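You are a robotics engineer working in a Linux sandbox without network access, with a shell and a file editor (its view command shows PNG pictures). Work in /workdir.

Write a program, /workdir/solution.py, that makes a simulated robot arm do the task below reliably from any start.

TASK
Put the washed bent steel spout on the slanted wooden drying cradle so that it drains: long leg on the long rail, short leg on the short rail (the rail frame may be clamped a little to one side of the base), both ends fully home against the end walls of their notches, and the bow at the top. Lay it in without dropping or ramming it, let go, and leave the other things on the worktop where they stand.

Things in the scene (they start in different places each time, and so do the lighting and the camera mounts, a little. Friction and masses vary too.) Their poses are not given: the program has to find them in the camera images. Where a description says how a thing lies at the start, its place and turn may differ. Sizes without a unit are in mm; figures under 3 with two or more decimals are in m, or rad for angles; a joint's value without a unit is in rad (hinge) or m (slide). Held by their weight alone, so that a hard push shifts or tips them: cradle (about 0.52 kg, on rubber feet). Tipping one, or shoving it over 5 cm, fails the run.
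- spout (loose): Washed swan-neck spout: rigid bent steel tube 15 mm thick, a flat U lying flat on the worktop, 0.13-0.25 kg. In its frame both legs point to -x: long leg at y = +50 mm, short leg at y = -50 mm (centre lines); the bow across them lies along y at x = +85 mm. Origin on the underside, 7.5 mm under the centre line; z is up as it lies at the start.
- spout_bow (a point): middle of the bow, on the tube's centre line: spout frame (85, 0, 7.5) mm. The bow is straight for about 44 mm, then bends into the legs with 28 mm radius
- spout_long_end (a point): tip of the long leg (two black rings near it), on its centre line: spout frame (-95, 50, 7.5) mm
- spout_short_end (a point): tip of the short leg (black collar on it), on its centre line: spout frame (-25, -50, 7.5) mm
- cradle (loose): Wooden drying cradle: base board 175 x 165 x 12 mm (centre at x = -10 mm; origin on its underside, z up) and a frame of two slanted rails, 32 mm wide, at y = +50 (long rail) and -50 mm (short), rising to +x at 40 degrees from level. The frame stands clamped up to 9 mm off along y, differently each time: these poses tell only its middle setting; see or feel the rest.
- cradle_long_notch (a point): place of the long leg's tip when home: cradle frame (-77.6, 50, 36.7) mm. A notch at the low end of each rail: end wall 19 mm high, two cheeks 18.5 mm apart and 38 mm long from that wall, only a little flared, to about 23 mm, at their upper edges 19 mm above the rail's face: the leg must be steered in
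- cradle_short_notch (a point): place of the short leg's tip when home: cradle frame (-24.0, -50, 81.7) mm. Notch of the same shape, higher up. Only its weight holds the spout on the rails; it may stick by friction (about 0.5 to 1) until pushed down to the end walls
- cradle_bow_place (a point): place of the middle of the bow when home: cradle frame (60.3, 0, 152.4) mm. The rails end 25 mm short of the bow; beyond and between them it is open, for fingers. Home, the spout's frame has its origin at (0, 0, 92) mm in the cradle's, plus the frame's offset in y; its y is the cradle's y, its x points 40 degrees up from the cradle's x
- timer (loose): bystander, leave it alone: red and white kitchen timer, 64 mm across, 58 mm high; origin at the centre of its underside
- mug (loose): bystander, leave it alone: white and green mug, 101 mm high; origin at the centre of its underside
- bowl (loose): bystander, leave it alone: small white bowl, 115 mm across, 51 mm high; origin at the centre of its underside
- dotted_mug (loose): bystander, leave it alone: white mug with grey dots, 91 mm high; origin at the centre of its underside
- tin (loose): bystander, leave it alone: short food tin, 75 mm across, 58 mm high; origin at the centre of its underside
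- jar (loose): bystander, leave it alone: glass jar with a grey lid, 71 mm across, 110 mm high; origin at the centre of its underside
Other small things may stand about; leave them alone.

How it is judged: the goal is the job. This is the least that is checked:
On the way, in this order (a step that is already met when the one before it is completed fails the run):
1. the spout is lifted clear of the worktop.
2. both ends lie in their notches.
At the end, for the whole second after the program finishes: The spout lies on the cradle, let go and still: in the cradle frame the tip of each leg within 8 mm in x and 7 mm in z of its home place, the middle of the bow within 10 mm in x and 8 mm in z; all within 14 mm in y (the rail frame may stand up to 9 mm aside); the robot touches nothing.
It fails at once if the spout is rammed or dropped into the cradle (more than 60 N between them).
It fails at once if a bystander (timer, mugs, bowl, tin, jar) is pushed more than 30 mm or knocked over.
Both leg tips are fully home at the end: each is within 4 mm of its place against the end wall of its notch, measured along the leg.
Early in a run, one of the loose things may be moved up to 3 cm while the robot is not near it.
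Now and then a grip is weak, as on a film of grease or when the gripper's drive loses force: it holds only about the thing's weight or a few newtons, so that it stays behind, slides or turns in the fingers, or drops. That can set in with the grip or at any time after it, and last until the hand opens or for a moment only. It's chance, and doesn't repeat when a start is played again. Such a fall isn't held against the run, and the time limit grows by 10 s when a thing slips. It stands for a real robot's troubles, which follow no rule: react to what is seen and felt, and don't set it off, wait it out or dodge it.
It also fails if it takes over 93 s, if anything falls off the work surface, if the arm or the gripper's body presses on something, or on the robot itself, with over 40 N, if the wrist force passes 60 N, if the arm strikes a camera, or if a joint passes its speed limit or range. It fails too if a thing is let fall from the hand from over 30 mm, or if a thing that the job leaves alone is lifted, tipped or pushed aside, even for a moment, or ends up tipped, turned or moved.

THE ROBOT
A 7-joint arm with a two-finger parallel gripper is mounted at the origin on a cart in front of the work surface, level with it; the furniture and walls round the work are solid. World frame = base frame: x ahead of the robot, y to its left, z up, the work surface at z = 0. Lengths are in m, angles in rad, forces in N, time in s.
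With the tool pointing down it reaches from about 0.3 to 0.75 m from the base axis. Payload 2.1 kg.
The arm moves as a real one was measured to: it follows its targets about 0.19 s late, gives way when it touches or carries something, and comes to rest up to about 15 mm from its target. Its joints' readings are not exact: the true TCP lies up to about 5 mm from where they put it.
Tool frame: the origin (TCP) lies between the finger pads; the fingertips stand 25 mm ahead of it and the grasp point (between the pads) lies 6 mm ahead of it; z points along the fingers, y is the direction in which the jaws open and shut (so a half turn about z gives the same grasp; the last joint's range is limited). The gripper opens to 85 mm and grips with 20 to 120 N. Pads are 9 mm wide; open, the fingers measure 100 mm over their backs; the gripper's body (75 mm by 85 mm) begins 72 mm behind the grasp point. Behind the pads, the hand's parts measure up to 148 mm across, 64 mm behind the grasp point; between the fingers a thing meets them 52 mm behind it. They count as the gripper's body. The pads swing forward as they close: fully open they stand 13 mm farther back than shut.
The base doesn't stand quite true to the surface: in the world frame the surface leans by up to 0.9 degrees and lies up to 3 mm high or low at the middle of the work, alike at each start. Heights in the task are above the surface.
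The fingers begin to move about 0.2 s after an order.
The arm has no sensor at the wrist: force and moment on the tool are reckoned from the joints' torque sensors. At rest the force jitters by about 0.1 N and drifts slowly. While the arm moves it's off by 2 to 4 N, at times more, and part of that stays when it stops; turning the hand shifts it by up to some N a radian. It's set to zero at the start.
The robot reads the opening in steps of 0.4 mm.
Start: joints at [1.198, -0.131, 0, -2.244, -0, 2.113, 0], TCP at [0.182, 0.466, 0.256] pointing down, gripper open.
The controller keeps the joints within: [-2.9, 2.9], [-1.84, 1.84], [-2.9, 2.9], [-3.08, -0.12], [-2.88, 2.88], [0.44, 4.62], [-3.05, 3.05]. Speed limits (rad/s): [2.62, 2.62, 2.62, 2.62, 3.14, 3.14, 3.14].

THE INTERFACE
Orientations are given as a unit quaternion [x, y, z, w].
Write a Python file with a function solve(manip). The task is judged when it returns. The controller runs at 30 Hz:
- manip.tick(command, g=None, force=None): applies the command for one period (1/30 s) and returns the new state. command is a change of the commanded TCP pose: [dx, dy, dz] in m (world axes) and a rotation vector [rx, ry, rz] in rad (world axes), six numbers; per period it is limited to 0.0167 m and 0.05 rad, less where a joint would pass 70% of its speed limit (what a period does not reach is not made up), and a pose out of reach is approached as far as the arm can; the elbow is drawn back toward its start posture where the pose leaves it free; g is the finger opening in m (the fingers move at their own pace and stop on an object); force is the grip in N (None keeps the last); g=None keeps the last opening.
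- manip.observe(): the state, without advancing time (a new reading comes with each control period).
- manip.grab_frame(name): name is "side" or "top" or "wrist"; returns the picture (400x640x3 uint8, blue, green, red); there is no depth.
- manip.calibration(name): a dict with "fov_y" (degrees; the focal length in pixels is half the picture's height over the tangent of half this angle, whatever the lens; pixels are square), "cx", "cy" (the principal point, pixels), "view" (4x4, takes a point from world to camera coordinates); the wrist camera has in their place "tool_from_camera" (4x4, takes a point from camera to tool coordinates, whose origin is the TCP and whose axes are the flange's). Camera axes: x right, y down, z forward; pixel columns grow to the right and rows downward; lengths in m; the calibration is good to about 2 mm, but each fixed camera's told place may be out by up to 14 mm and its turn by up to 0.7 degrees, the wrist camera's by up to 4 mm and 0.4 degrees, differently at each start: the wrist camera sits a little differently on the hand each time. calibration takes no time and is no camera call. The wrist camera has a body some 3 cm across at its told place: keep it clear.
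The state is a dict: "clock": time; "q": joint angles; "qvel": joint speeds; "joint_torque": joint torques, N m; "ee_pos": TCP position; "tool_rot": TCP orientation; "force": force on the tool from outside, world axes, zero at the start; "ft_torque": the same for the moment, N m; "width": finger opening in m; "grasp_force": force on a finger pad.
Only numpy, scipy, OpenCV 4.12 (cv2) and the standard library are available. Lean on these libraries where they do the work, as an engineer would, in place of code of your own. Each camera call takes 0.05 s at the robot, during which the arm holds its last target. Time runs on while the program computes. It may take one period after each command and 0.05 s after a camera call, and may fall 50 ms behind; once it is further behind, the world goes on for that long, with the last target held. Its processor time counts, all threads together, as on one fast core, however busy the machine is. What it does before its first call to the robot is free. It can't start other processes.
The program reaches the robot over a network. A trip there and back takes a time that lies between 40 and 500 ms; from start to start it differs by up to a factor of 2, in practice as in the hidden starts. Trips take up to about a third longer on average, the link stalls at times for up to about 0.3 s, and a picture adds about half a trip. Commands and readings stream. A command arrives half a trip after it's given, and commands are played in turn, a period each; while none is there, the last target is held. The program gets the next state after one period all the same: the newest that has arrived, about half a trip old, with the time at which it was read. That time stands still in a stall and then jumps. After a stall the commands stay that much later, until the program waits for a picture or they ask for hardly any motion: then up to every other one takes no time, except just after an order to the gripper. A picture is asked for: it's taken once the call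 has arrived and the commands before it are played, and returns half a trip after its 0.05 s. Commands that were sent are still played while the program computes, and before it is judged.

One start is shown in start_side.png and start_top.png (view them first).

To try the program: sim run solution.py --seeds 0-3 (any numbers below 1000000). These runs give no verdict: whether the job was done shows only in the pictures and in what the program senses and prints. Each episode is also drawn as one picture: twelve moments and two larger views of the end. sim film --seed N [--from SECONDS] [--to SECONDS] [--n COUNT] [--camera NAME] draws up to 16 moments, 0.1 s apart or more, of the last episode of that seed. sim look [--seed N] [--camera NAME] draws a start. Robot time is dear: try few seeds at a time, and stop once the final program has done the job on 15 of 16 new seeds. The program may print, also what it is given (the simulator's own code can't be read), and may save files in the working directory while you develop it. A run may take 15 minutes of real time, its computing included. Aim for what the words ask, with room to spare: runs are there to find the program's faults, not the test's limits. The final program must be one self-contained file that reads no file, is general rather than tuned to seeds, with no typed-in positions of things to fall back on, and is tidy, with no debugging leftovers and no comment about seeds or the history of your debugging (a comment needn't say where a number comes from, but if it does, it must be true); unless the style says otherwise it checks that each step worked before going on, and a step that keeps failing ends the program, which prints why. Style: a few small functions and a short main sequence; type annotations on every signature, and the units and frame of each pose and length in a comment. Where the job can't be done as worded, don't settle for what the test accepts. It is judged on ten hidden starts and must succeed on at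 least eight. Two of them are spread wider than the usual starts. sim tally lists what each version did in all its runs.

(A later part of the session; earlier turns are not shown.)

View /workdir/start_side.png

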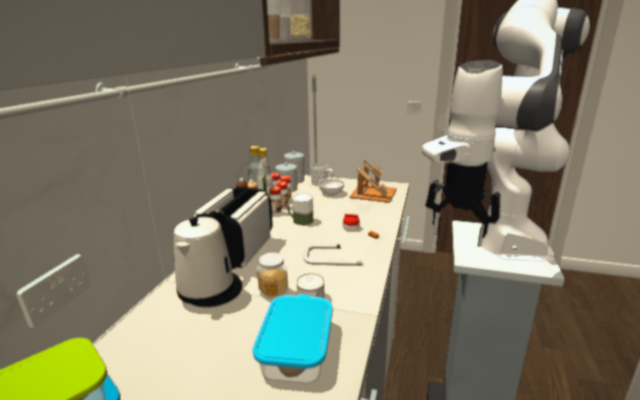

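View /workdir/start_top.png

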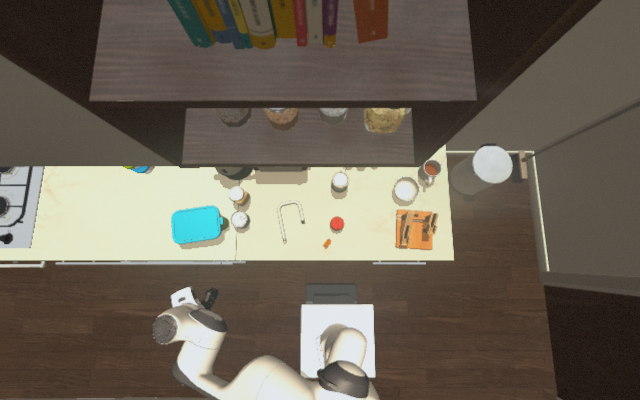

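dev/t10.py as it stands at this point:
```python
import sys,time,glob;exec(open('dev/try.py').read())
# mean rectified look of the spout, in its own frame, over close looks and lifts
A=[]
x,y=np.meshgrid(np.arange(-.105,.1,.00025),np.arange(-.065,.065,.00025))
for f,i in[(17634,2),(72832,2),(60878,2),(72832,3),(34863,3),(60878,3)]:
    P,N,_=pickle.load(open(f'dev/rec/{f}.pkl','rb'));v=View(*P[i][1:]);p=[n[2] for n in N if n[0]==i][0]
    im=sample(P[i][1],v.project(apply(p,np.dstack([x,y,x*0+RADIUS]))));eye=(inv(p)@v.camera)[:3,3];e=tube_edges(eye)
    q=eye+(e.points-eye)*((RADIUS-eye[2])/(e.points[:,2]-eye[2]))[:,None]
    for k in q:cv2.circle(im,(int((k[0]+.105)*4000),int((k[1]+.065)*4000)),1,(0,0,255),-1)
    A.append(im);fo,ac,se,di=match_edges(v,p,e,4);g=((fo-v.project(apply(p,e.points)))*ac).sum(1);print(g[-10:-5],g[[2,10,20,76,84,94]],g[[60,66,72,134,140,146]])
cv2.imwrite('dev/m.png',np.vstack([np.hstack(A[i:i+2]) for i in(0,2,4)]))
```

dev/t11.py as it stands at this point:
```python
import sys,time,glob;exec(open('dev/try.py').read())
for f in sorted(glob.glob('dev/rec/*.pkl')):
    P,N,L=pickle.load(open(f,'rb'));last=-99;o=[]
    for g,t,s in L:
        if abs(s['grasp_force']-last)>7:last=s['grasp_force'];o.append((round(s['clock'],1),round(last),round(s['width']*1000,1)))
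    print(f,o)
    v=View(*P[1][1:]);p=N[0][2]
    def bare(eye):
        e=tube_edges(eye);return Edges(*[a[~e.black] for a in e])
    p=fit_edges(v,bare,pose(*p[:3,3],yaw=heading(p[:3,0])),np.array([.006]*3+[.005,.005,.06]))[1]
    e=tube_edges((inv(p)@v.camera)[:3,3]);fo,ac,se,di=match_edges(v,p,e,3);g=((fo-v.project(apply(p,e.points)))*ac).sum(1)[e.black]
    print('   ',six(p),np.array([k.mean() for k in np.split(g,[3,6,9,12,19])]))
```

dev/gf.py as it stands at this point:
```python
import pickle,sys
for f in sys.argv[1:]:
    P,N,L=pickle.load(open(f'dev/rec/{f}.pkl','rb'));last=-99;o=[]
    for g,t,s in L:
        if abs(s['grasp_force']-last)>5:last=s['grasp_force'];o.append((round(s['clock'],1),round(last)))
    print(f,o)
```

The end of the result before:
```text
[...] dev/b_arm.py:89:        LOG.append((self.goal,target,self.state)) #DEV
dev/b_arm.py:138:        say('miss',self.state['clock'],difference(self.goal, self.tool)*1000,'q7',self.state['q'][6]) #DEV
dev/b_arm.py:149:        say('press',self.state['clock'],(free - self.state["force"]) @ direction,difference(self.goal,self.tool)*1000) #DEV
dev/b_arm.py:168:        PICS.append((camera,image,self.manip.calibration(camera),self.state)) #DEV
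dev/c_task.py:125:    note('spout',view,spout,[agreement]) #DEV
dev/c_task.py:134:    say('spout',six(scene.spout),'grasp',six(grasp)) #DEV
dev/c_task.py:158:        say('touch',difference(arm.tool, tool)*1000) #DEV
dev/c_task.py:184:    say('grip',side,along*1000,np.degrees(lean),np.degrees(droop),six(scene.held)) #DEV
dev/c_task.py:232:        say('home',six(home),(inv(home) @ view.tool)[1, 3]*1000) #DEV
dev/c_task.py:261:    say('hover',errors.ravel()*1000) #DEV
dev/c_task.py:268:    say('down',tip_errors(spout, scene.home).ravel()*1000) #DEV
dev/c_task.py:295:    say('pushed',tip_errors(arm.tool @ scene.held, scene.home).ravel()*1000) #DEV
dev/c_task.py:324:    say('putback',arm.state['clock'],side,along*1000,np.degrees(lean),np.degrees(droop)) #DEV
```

```bash
cd /workdir && cat dev/d_dev.py; cat dev/t1.py | head -50; cat dev/t9.py
```

```text

import pickle,traceback
DBG={};NOTES=[];LOG=[];PICS=[]
np.set_printoptions(precision=1,suppress=True,linewidth=200)
def six(P):return np.r_[P[:3,3]*1000,Rotation.from_matrix(P[:3,:3]).as_euler('xyz',degrees=True)]
def say(*a):print(*[round(float(x),3) if isinstance(x,(float,np.floating)) else x for x in a])
def note(kind,view,P,info):NOTES.append((len(PICS)-1,kind,P));print('  see',len(PICS)-1,kind,' '.join('%.2f'%x for x in np.hstack(info if kind=='spout' else [info])))
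_solve=solve
def solve(manip):
    try:_solve(manip)
    except Exception:print(traceback.format_exc()[-600:])
    finally:
        n='dev/rec/%d.pkl'%(manip.calibration('top')['view'][0][3]*1e8%1e5);pickle.dump((PICS,NOTES,LOG),open(n,'wb'));print(n)
import pickle,time
DBG={};NOTES=[]
def note(*a):NOTES.append(a)
exec(open('dev/a_vision.py').read())
np.set_printoptions(precision=4,suppress=True,linewidth=170);cv2.setNumThreads(1)
def draw(v,items,k=2):
    im=cv2.resize(v.image.astype('u1'),None,fx=k,fy=k,interpolation=cv2.INTER_CUBIC)
    for kind,P in items:
        pts=(tube_edges if kind=='spout' else strip_edges)((inv(P)@v.camera)[:3,3])[0]
        for u in v.project(apply(P,pts)):cv2.circle(im,tuple(np.round(((u+.5)*k-.5)*8).astype(int)),8,(0,0,255) if kind=='spout' else(0,255,0),-1,cv2.LINE_AA,3)
    return im
def sheet(ims,n,name):
    ims=ims+[ims[0]*0]*(-len(ims)%n);cv2.imwrite(name,np.vstack([np.hstack(ims[i:i+n]) for i in range(0,len(ims),n)]))
def six(P):return np.r_[P[:3,3],Rotation.from_matrix(P[:3,:3]).as_euler('xyz')]
if __name__=='__main__':
    cal,pics,log=pickle.load(open('dev/probe.pkl','rb'));o=[]
    for i in range(72):
        v=View(cv2.imread(f'dev/top/{i}.png'),cal['top'],pics[0][2]);t=time.process_time();s=search_flat_spout(v,WORK_AREA);t1=time.process_time();c=find_cradle(v)
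        print(i,round(DBG['flat'],2),six(s)[[0,1,5]],six(c)[[0,1,5]],round(t1-t,2),round(time.process_time()-t1,2))
        o.append(draw(v,[('spout',s),('c',c)],1.25)[185:345,260:575])
        if i==0:s0,c0=s,c
    sheet(o,6,'dev/m0.png');o=[]
    for i in(3,4,6,7,9,13):
        v=View(pics[i][1],cal['wrist'],pics[i][2]);t=time.process_time()
        try:fit_cradle(v,c0)
        except Failure as e:print(e)
        print(six(NOTES[-1][2]),NOTES[-1][3],time.process_time()-t)
        if i in(4,9,13):o.append(draw(v,[('c',NOTES[-1][2])],1.5))
    v=View(pics[14][1],cal['wrist'],pics[14][2]);t=time.process_time();s=search_flat_spout(v,s0[:2,3]+[[-.17],[.17]]);s=fit_spout(v,s@pose(yaw=span(.03,.03)));print(six(s),DBG,time.process_time()-t)
    o.append(draw(v,[('spout',s)],3)[230:830,:960]);sheet(o,2,'dev/m1.png')
import sys,time,glob;exec(open('dev/try.py').read());cv2.setNumThreads(1)
from multiprocessing import Pool
def note(k,v,P,i):DBG['a']=i
def one(f):
    P,N,_=pickle.load(open(f,'rb'));N={i:p for i,k,p in N if k=='spout'};r=np.random.default_rng(0);prev=None;out=[];W=[]
    for i,p in N.items():
        v=View(*P[i][1:]);held=.004<P[i][3]['width']<.02
        g=v.tool@prev if held and prev is not None else p
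        try:q=v.tool@see_held(v,inv(v.tool)@g) if held else fit_spout(v,g,g@pose(span(.004,.004),span(.004,.004)))
        except Failure:q=g
        a=max(DBG['a']);d=abs(tip_errors(q,g)).max(0)*1000;prev=inv(v.tool)@q if held else None;bad=0;wide=0
        for k in range(6):
            s=q@pose(*r.uniform(-.003,.003,3),*r.uniform(-.02,.02,3))
            try:e=v.tool@see_held(v,inv(v.tool)@s) if held else fit_spout(v,s,s@pose(span(.008,.004),span(.004,.004)));bad+=np.any(abs(tip_errors(e,q))>[.002,.002,.005])
            except Failure:bad+=1
        if held:
          side,al,_,_=describe_grip(prev)
          for k in range(3):
            s=prev@pose(r.uniform(-.015,.015))@about_leg(side,0.,r.uniform(-.5,.5),al)
            try:e=v.tool@see_held(v,s);wide+=np.any(abs(tip_errors(e,q))>[.003,.003,.006])
            except Failure:wide+=1
        W.append((a,bad,wide,held))
        if a<.85 or d.max()>3 or bad or wide:out.append(f'{f} {i} held={held} {a:.2f} {d} bad {bad} wide {wide}')
    return out,W
R_=Pool(4).map(one,sorted(glob.glob('dev/rec/*.pkl')));print('\n'.join(sum([r[0] for r in R_],[])));W=np.array(sum([r[1] for r in R_],[]));print(len(W),W.sum(0))
```

```bash
cd /workdir && cat > dev/t10.py <<'E'
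import sys,glob;exec(open('dev/try.py').read());cv2.setNumThreads(1)
out=[]
for f in sorted(glob.glob('dev/rec/*.pkl')):
    P,N,L=pickle.load(open(f,'rb'))
    cs=[n for n in N if n[1]!='spout']; ss=[n for n in N if n[1]=='spout']
    if not ss: continue
    i,_,s=ss[-1]
    if s[2,3]<.07: continue
    # home from the measuring picture
    best=None
    for j in range(len(P)-1,0,-1):
        if P[j][0]!='wrist':continue
        v=View(*P[j][1:]); 
        if abs((inv(s)@v.tool)[1,3])<.025 and norm((inv(s)@v.tool)[:3,3])<.15:
            a,h=fit_cradle(v,s);best=h;break
    if best is None: continue
    print(f,round(a,2))
    for k,_,p in ss[-3:]: print('   ',k,tip_errors(p,h).ravel()*1000,'bow z',(apply(inv(h)@p,np.array([[.06,.05,0],[.06,-.05,0]]))[:,2])*1000)
    v=View(*P[i][1:]);k=8
    for leg in (0,1):
        t=TIPS[leg]*[1,1,0];c=v.project(apply(h,(t+[.012,0,.01])[None]))[0].astype(int)
        im=cv2.copyMakeBorder(P[i][1],50,50,50,50,0)[c[1]+10:c[1]+90,c[0]+15:c[0]+85]
        im=cv2.resize(im,None,fx=4,fy=4,interpolation=cv2.INTER_CUBIC)
        pts=np.array([t+[x,y,.019] for x in (0,.038) for y in np.linspace(-.016,.016,9)])
        for u in v.project(apply(h,pts)):cv2.circle(im,tuple(np.round((u-c+[35,40]+.5)*4).astype(int)),1,(0,255,0),-1)
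        out.append(im)
out+=[out[0]*0]*(-len(out)%6);cv2.imwrite('dev/m.png',np.vstack([np.hstack(out[i:i+6]) for i in range(0,len(out),6)]))
E
python3 dev/t10.py
```

View /workdir/dev/m.png

```text
dev/rec/11510.pkl 1.0
    18 [23.4 -1.5 27.6 23.3 -1.5 27.3] bow z [30.  28.6]
    19 [ 4.8 -0.3  3.   4.6 -0.4  1.3] bow z [0.9 0.1]
    20 [ 0.2  0.   4.5 -0.4 -0.3  2. ] bow z [-1.2 -1.2]
dev/rec/17634.pkl 1.0
    15 [ 7.8 -0.2  3.3  8.5  0.4  6.2] bow z [-0.5  4.2]
    15 [ 7.8 -0.2  3.3  8.5  0.4  6.2] bow z [-0.5  4.2]
    16 [ 1.4 -0.3  4.1  1.1 -0.6  3.7] bow z [-4.3 -1. ]
dev/rec/17898.pkl 1.0
    13 [23.4 -0.2 28.2 23.7 -0.1 29.1] bow z [27.1 28.5]
    14 [ 7.4 -0.8  2.1  7.5 -0.7  1.2] bow z [2.9 1.6]
    15 [ 0.6  1.2  1.3  0.4  1.2 -3. ] bow z [ 3.  -2.1]
dev/rec/24119.pkl 1.0
    10 [23.3 -2.3 27.1 24.4 -1.5 28.3] bow z [28.3 28.9]
    11 [ 6.9 -0.2  2.1  7.  -0.1  3.6] bow z [2.  3.6]
    12 [ 1.2  0.4  1.7  1.5  0.6 -0.2] bow z [ 0.9 -0.7]
dev/rec/26465.pkl 1.0
    11 [23.2 -0.9 27.7 24.  -0.3 30.2] bow z [27.3 30. ]
    12 [ 4.8 -1.1  1.6  5.5 -0.6  3.1] bow z [-0.6  1.9]
    13 [ 0.7 -1.8 -0.1  0.5 -1.9 -1.7] bow z [-0.2 -1.8]
dev/rec/3.pkl 1.0
    7 [8.8 0.4 4.  9.4 0.8 4.8] bow z [3.3 4.4]
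    7 [8.8 0.4 4.  9.4 0.8 4.8] bow z [3.3 4.4]
    8 [ 0.9  0.2  4.  -0.1 -0.5  2.8] bow z [-2.1 -0.5]
dev/rec/33536.pkl 1.0
    5 [23.2 -1.1 28.  23.4 -0.9 28. ] bow z [28.2 28.2]
    6 [ 8.1 -0.9  2.7  8.6 -0.6  3.7] bow z [3.1 3.9]
    7 [ 0.   2.4  3.4 -0.3  2.2  2.6] bow z [1.9 1.8]
dev/rec/34863.pkl 1.0
    9 [9.4 1.6 3.9 9.8 1.9 3.4] bow z [6.5 4.8]
    9 [9.4 1.6 3.9 9.8 1.9 3.4] bow z [6.5 4.8]
    10 [-0.1  1.8  3.7 -0.4  1.6  2.4] bow z [0.6 0.6]
dev/rec/41758.pkl 1.0
    10 [ 7.2 -0.6  3.6  8.1  0.1  5.6] bow z [2.3 4.9]
    10 [ 7.2 -0.6  3.6  8.1  0.1  5.6] bow z [2.3 4.9]
    11 [ 0.5  0.1  4.1  0.  -0.2  2.3] bow z [-2.2 -1.1]
dev/rec/60878.pkl 1.0
    7 [ 4.9 -1.5  3.1  6.3 -0.4  6.9] bow z [-0.1  5.2]
    7 [ 4.9 -1.5  3.1  6.3 -0.4  6.9] bow z [-0.1  5.2]
    8 [ 1.  -1.5  1.7  0.9 -1.5 -0.7] bow z [-0.2 -1.7]
dev/rec/72832.pkl 1.0
    7 [ 7.4 -0.6  3.8  7.8 -0.2  5.6] bow z [2.1 4.6]
    7 [ 7.4 -0.6  3.8  7.8 -0.2  5.6] bow z [2.1 4.6]
    8 [0.7 0.9 3.4 0.5 0.7 2.6] bow z [-1.3 -0. ]
dev/rec/89715.pkl 1.0
    14 [24.  -0.  26.7 24.3  0.2 27.4] bow z [29.7 29. ]
    15 [7.8 0.3 2.5 7.8 0.3 3.4] bow z [3.2 3.8]
    16 [-1.3  1.7  1.3 -0.7  2.2  3.3] bow z [0.6 2.9]
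```

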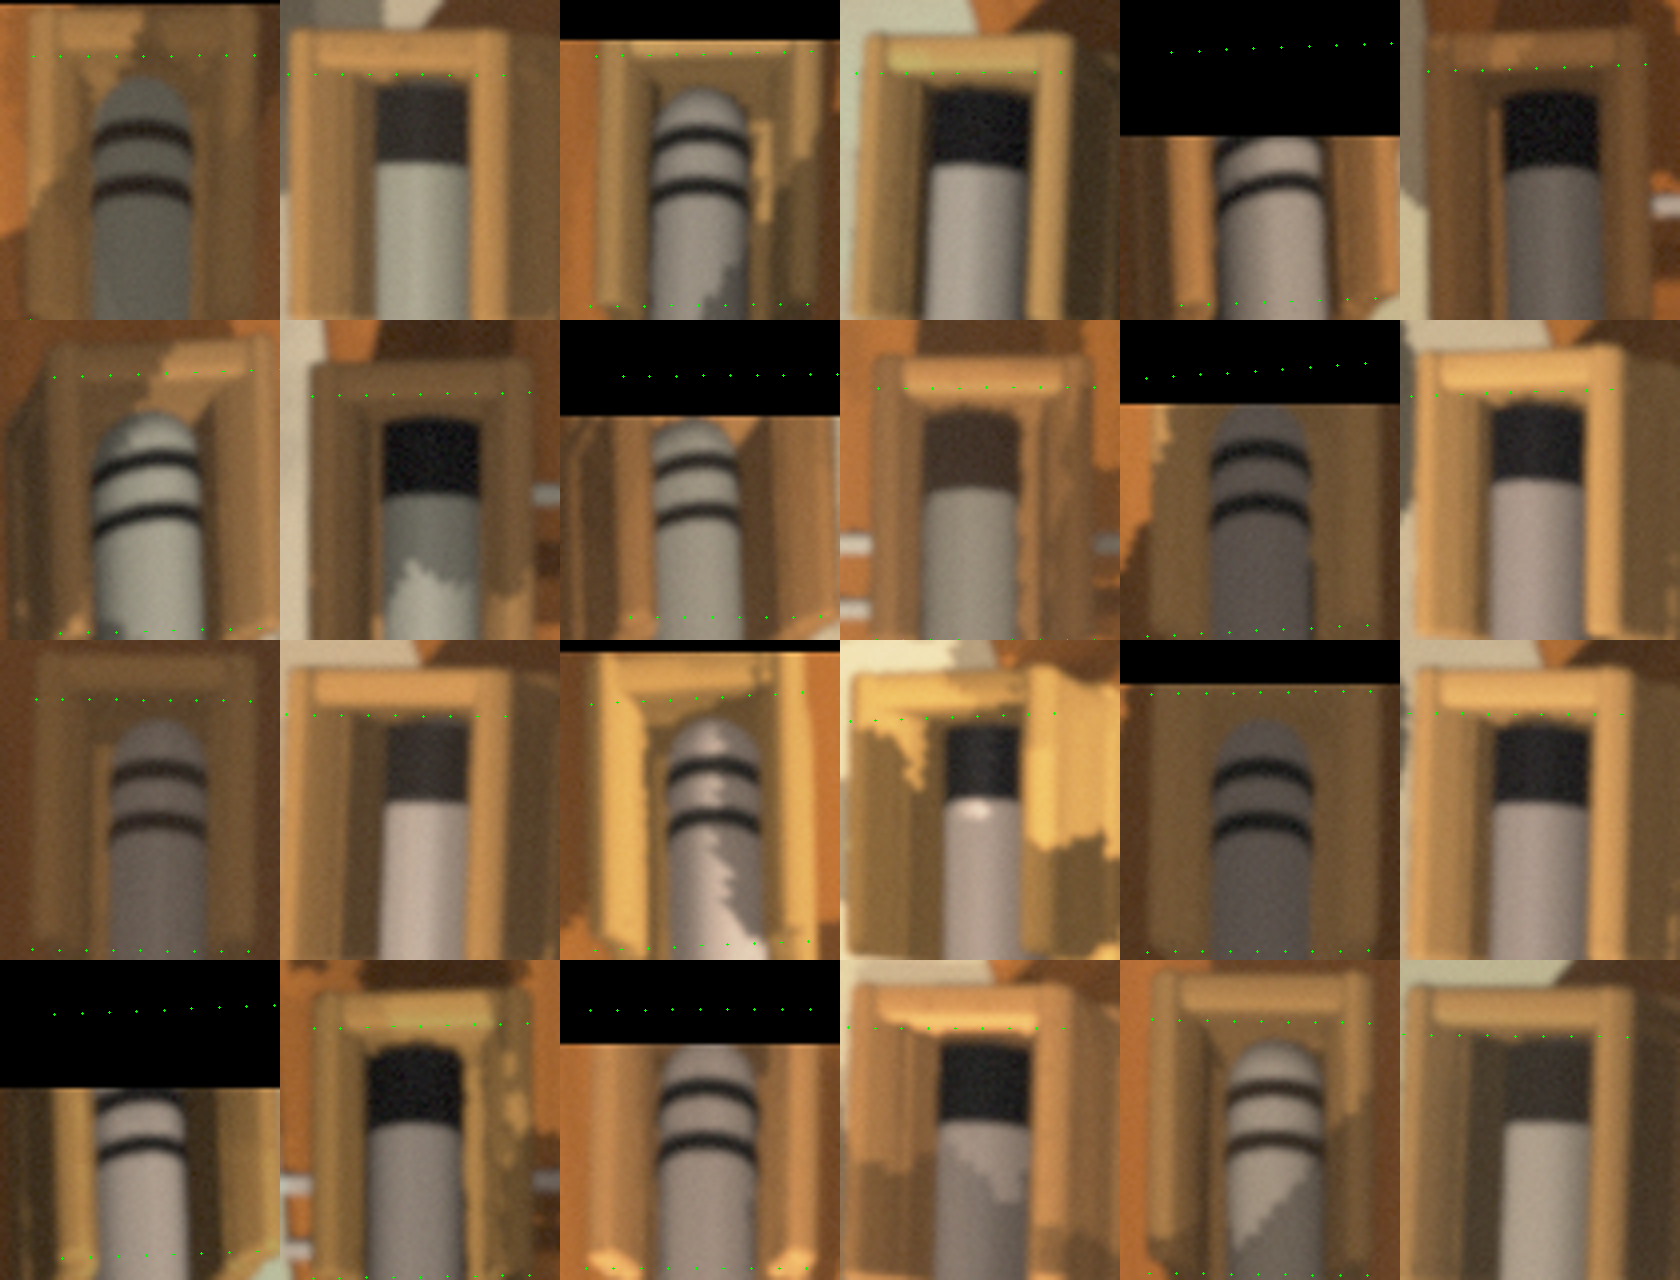

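```bash
cd /workdir && cat > dev/t11.py <<'E'
import sys,glob;exec(open('dev/try.py').read());cv2.setNumThreads(1)
for f in sys.argv[1:]:
    P,N,L=pickle.load(open(f'dev/rec/{f}.pkl','rb'))
    ss=[n for n in N if n[1]=='spout']; i,_,s=ss[-1]
    for j in range(len(P)-1,0,-1):
        v=View(*P[j][1:])
        if P[j][0]=='wrist' and abs((inv(s)@v.tool)[1,3])<.025 and norm((inv(s)@v.tool)[:3,3])<.15:
            a,h=fit_cradle(v,s);break
    held=inv(v.tool)@[p for k,_,p in ss if k==j][-1]
    t0=P[i-2][3]['clock'];print(f);f0=None
    for g,t,st in [l for l in L if l[2]['clock']>t0][::6]:
        F=h[:3,:3].T@st['force'];f0=F if f0 is None else f0
        T=tool_pose(st);e=tip_errors(T@held,h)*1000
        print('%.1f'%st['clock'],'goal',(inv(h)@g@held)[[0,2],3]*1000,'is',(inv(h)@T@held)[[0,2],3]*1000,'tipz',e[:,2],'F',F-f0,'w %.0f'%(st['width']*1000))
E
python3 dev/t11.py 11510 33536 41758
```

```text
11510
72.3 goal [22.8 28. ] is [23.3 27.9] tipz [27.8 28. ] F [0. 0. 0.] w 9
72.5 goal [20.9 24.9] is [23.3 27.9] tipz [27.8 28. ] F [-0.2  0.2  0.1] w 9
72.7 goal [17.2 18.7] is [23.3 27.9] tipz [27.8 28. ] F [-0.2  0.1  0. ] w 9
72.9 goal [12.6 11.1] is [23.3 27.9] tipz [27.8 28. ] F [-0.4 -0.   0. ] w 9
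73.1 goal [8.4 4. ] is [22.4 25.9] tipz [25.7 25.9] F [-1.7 -1.2 -0.6] w 9
73.3 goal [ 5.4 -0.9] is [19.2 20.7] tipz [20.5 20.7] F [-1.2  0.3 -0.2] w 9
73.5 goal [ 4.8 -2. ] is [13.6 12.7] tipz [12.5 12.8] F [-1.1 -0.5 -0.7] w 9
73.7 goal [ 4.8 -2. ] is [9.3 6.7] tipz [6.5 6.7] F [-1.1 -1.6 -0.3] w 9
73.9 goal [ 4.8 -2. ] is [5.1 1.1] tipz [1.  1.2] F [-1.5 -1.  -1. ] w 9
74.1 goal [ 4.8 -2. ] is [4.6 0.4] tipz [0.4 0.5] F [-1.7 -0.9  3.8] w 9
75.1 goal [ 2.  -1.7] is [4.6 0.5] tipz [0.4 0.6] F [-1.4 -0.8  3.6] w 9
75.2 goal [-2.2 -1.3] is [4.6 0.5] tipz [0.4 0.6] F [-1.4 -0.9  3.7] w 9
75.5 goal [-6.3 -0.8] is [4.6 0.5] tipz [0.4 0.6] F [-1.4 -0.7  3.7] w 9
75.7 goal [-10.5  -0.4] is [4.6 0.5] tipz [0.3 0.6] F [-1.1 -0.6  4.6] w 9
75.9 goal [-14.7  -0. ] is [4.4 0.2] tipz [-0.6  0.1] F [-0.4  0.1  6.4] w 9
76.1 goal [-18.9   0.4] is [2.3 0.1] tipz [-0.8  0. ] F [-0.1  0.3  6.3] w 9
76.2 goal [-23.1   0.8] is [0. 0.] tipz [-1.  -0.1] F [ 1.  -0.1  5.5] w 9
76.5 goal [-24.5   1. ] is [-0.1 -0.4] tipz [-2.5 -0.8] F [ 2.4 -0.5  4.7] w 9
76.7 goal [-24.5   1. ] is [-0.2 -0.7] tipz [-3.6 -1.3] F [ 3.9 -0.4  3.7] w 9
76.9 goal [-24.5   1. ] is [-0.3 -0.9] tipz [-4.5 -1.7] F [4.8 0.2 3.7] w 9
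77.1 goal [-0.3 -1. ] is [-0.3 -1. ] tipz [-4.9 -1.9] F [4.5 0.1 3.1] w 9
77.3 goal [-0.3 -1. ] is [-0.3 -1. ] tipz [-4.9 -1.9] F [4.4 0.3 2.9] w 9
77.5 goal [-0.3 -1. ] is [ 0.  -0.9] tipz [-4.9 -1.9] F [2.5 0.4 1.3] w 9
77.7 goal [-0.3 -1. ] is [ 0.2 -0.9] tipz [-4.9 -1.8] F [-0.4 -0.1  0.9] w 33
77.9 goal [-0.3 -0.5] is [ 0.2 -0.9] tipz [-4.9 -1.9] F [ 0.2 -0.3  0.8] w 33
78.1 goal [-0.3 14.8] is [ 0.2 -0.9] tipz [-4.9 -1.9] F [ 0.1 -0.4  1. ] w 33
78.3 goal [-0.3 37.8] is [ 0.2 -0.9] tipz [-4.9 -1.9] F [-0.2 -0.4  0.9] w 33
78.5 goal [-0.3 49. ] is [ 0.5 -0.8] tipz [-4.8 -1.7] F [ 0.3 -0.6  0.5] w 33
78.7 goal [-0.3 49. ] is [7.2 6.7] tipz [1.5 5.4] F [ 0.2 -0.5 -0.3] w 33
78.9 goal [-0.3 49. ] is [10.3 24.7] tipz [19.3 23.4] F [ 0.  -0.9 -0.3] w 33
79.1 goal [-0.3 49. ] is [10.9 40.2] tipz [34.6 38.8] F [-0.1 -0.7  1.7] w 33
79.3 goal [-0.3 49. ] is [ 8.9 41.9] tipz [36.5 40.6] F [ 0.2 -1.6  1.5] w 33
79.4 goal [-0.3 49. ] is [ 7.4 41.8] tipz [36.6 40.5] F [-0.2 -2.   1.3] w 33
33536
29.7 goal [22.7 27.9] is [23.4 28.4] tipz [28.  28.5] F [0. 0. 0.] w 10
29.9 goal [20.9 24.9] is [23.4 28.4] tipz [28.  28.5] F [-0.  -0.1  0. ] w 10
30.0 goal [17.2 18.7] is [23.4 28.4] tipz [28.  28.5] F [-0.  -0.1  0.1] w 10
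30.3 goal [12.6 11.1] is [23.4 28.4] tipz [28.  28.5] F [ 0. -0.  0.] w 10
30.4 goal [8.4 3.9] is [23.5 28.2] tipz [27.8 28.4] F [-0.3  0.2  0.4] w 10
30.6 goal [ 5.4 -0.9] is [21.9 24.8] tipz [24.4 24.9] F [0.3 0.4 0.2] w 10
30.9 goal [ 4.8 -2. ] is [16.7 16.6] tipz [16.3 16.6] F [-0.1  0.4  0.9] w 10
31.1 goal [ 4.8 -2. ] is [11.8  9.4] tipz [9.1 9.4] F [-0.4  0.6  0.7] w 10
31.2 goal [ 4.8 -2. ] is [8.  3.7] tipz [3.5 3.7] F [ 0.2 -2.4  8.4] w 10
31.4 goal [ 4.8 -2. ] is [8.4 3.8] tipz [3.5 3.8] F [-0.6 -1.4  4.7] w 10
32.5 goal [ 4.1 -1.9] is [8.5 3.9] tipz [3.2 4. ] F [-0.7 -0.5  4.5] w 10
32.7 goal [-0.1 -1.5] is [8.5 3.9] tipz [3.2 4. ] F [-0.8 -0.4  4.5] w 10
32.9 goal [-4.3 -1.1] is [8.5 3.9] tipz [3.2 4. ] F [-0.8 -0.5  4.5] w 10
33.1 goal [-8.4 -0.7] is [8.5 3.9] tipz [3.2 4. ] F [-0.5 -0.7  4.6] w 10
33.2 goal [-12.6  -0.2] is [8.4 3.5] tipz [2.6 3.6] F [-0.2 -1.1  4.9] w 15
33.4 goal [-16.8   0.2] is [8.2 3.6] tipz [2.6 3.8] F [ 0.9 -1.9  4.3] w 15
33.7 goal [-21.    0.6] is [7.8 3.3] tipz [1.9 3.4] F [ 2.9 -3.6  8.6] w 15
33.9 goal [-24.5   0.9] is [7.4 3.1] tipz [1.5 3.2] F [ 3.7 -4.4  9.2] w 15
34.1 goal [-24.5   0.9] is [7.1 2.9] tipz [0.9 2.7] F [ 6.  -4.1  9.9] w 15
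34.3 goal [-24.5   0.9] is [6.7 2.7] tipz [0.2 2.3] F [ 6.2 -3.2  8.3] w 15
34.5 goal [-24.5   0.9] is [4.3 2.5] tipz [-0.2  1.9] F [ 7.3 -2.8  6.8] w 15
34.7 goal [-24.5   0.9] is [2.5 2.5] tipz [-0.2  1.8] F [ 6.8 -3.4  5.8] w 15
34.9 goal [-24.5   0.9] is [0.9 2.6] tipz [0.  1.9] F [ 6.3 -2.6  5.6] w 15
35.1 goal [-24.5   0.9] is [-1.8  2.7] tipz [0.4 2.1] F [ 4.8 -1.4  4.2] w 15
35.3 goal [-24.5   0.9] is [-3.7  2.7] tipz [0.6 2.1] F [ 4.4 -1.3  5.2] w 15
35.5 goal [-3.7  2.7] is [-3.6  3. ] tipz [0.9 2.4] F [ 3.4 -3.5  7.2] w 10
35.6 goal [-3.7  2.7] is [-3.7  3.1] tipz [0.9 2.4] F [ 4.3 -1.9  6.7] w 10
35.8 goal [-3.7  2.7] is [-3.7  3.1] tipz [0.9 2.5] F [ 4.2 -1.8  6.4] w 10
36.1 goal [-3.7  2.7] is [-3.4  3.1] tipz [0.8 2.5] F [ 0.3 -0.2  1.9] w 16
36.2 goal [-3.7  2.7] is [-3.3  3. ] tipz [0.8 2.4] F [1.1 0.9 1.6] w 33
36.4 goal [-3.7  2.7] is [-3.3  3. ] tipz [0.8 2.4] F [0.7 0.8 1. ] w 33
36.7 goal [-3.7 11.5] is [-3.3  3. ] tipz [0.8 2.4] F [0.7 0.4 0.7] w 33
36.9 goal [-3.7 34.2] is [-3.3  3. ] tipz [0.8 2.4] F [0.5 0.8 0.7] w 33
37.1 goal [-3.7 51.5] is [-3.3  3. ] tipz [0.8 2.4] F [0.8 0.7 0.7] w 33
37.3 goal [-3.7 52.7] is [-3.1  3.2] tipz [1.  2.6] F [ 0.  -0.3  0.9] w 33
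37.5 goal [-3.7 52.7] is [ 2.  11.7] tipz [ 9.2 10.4] F [ 0.3 -0.5  0.8] w 33
37.7 goal [-3.7 52.7] is [ 4.8 32.5] tipz [30.3 30.9] F [1.9 0.8 1.3] w 33
37.9 goal [-3.7 52.7] is [ 5.3 45.4] tipz [43.3 43.6] F [1.9 0.3 0.7] w 33
38.1 goal [-3.7 52.7] is [ 2.7 45.9] tipz [44.2 44.3] F [1.1 1.1 0.6] w 33
38.2 goal [-3.7 52.7] is [ 2.  45.8] tipz [44.1 44.3] F [1.  1.3 0. ] w 33
41758
42.5 goal [22.8 28. ] is [23.4 28.4] tipz [28.5 28.6] F [0. 0. 0.] w 10
42.8 goal [20.9 24.9] is [23.4 28.4] tipz [28.5 28.6] F [-0.1  0.  -0. ] w 10
43.0 goal [17.2 18.7] is [23.4 28.4] tipz [28.5 28.6] F [-0.2  0.  -0.2] w 10
43.2 goal [12.6 11.1] is [23.5 28.1] tipz [28.2 28.3] F [0.  0.4 0.4] w 10
43.3 goal [8.3 4. ] is [22.5 25.9] tipz [25.9 26. ] F [-0.2  0.4  1. ] w 10
43.6 goal [ 5.4 -0.8] is [17.3 18. ] tipz [17.9 18.1] F [-0.2  1.   0.6] w 10
43.8 goal [ 4.7 -1.9] is [11.9 10.5] tipz [10.4 10.6] F [-0.8  1.2  0.3] w 10
44.0 goal [ 4.7 -1.9] is [8.  4.4] tipz [4.2 4.5] F [ 0.   0.2 12.1] w 10
44.1 goal [ 4.7 -1.9] is [8.2 4.4] tipz [4.2 4.6] F [-0.4  1.   7.9] w 10
44.3 goal [ 4.7 -1.9] is [8.2 4.5] tipz [4.2 4.6] F [-0.4  1.   7.8] w 10
45.1 goal [ 1.9 -1.6] is [8.2 4.5] tipz [4.2 4.6] F [-0.5  0.9  7.9] w 10
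45.3 goal [-2.2 -1.2] is [8.2 4.5] tipz [4.2 4.6] F [-0.6  1.   7.9] w 10
45.5 goal [-6.4 -0.8] is [8.1 4.5] tipz [4.2 4.6] F [0.2 1.2 8.2] w 10
45.7 goal [-10.6  -0.3] is [7.9 4.3] tipz [3.7 4.4] F [ 1.   1.2 10.4] w 10
45.9 goal [-14.8   0.1] is [7.7 4.1] tipz [2.9 4. ] F [3.1 1.  9.8] w 10
46.1 goal [-18.9   0.5] is [7.5 4. ] tipz [2.  3.7] F [ 3.4 -0.3  9. ] w 10
46.3 goal [-23.1   1. ] is [7.2 3.8] tipz [1.  3.3] F [5.  0.2 8.8] w 10
46.5 goal [-24.5   1.1] is [7.1 3.7] tipz [0.6 3.1] F [6.1 0.2 7.9] w 10
46.7 goal [-24.5   1.1] is [6.9 3.6] tipz [-0.3  2.7] F [ 7.6 -0.4  8.3] w 10
46.9 goal [-24.5   1.1] is [2.7 3.5] tipz [-0.3  2.7] F [6.2 0.3 8.2] w 10
47.1 goal [-24.5   1.1] is [1.1 3.5] tipz [-0.4  2.6] F [6.7 1.  7.4] w 10
47.3 goal [1.1 3.5] is [1.1 3.5] tipz [-0.4  2.6] F [6.7 0.9 7.3] w 10
47.5 goal [1.1 3.5] is [1.1 3.5] tipz [-0.4  2.6] F [6.7 0.8 7.5] w 10
47.7 goal [1.1 3.5] is [1.7 3.7] tipz [-0.4  2.8] F [ 2.6 -0.   4.9] w 10
47.9 goal [1.1 3.5] is [2.4 3.7] tipz [-0.7  2.7] F [1.2 1.8 0.6] w 33
48.1 goal [1.1 3.5] is [3.1 3.6] tipz [-0.9  2.6] F [0.5 0.9 0.4] w 33
48.3 goal [3.1 8.6] is [3.3 3.6] tipz [-1.   2.6] F [0.6 0.9 0.3] w 33
48.5 goal [11.  28.1] is [3.3 3.6] tipz [-1.   2.6] F [0.3 1.1 0.4] w 33
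48.7 goal [19.  47.9] is [3.3 3.6] tipz [-1.   2.6] F [0.1 1.3 0.6] w 33
48.9 goal [21.2 53.5] is [12.6  8.9] tipz [2.8 7.5] F [0.4 0.9 0.4] w 33
49.1 goal [21.2 53.5] is [24.8 22.9] tipz [15.6 21.2] F [ 0.3  0.2 -0.7] w 33
49.3 goal [21.2 53.5] is [33.7 41.6] tipz [33.9 39.9] F [2.  0.3 1.6] w 33
49.5 goal [21.2 53.5] is [33.7 46.7] tipz [38.9 44.9] F [0.7 0.6 0. ] w 33
49.7 goal [21.2 53.5] is [31.  46.4] tipz [39.  44.7] F [1.4 0.4 0.8] w 33
```

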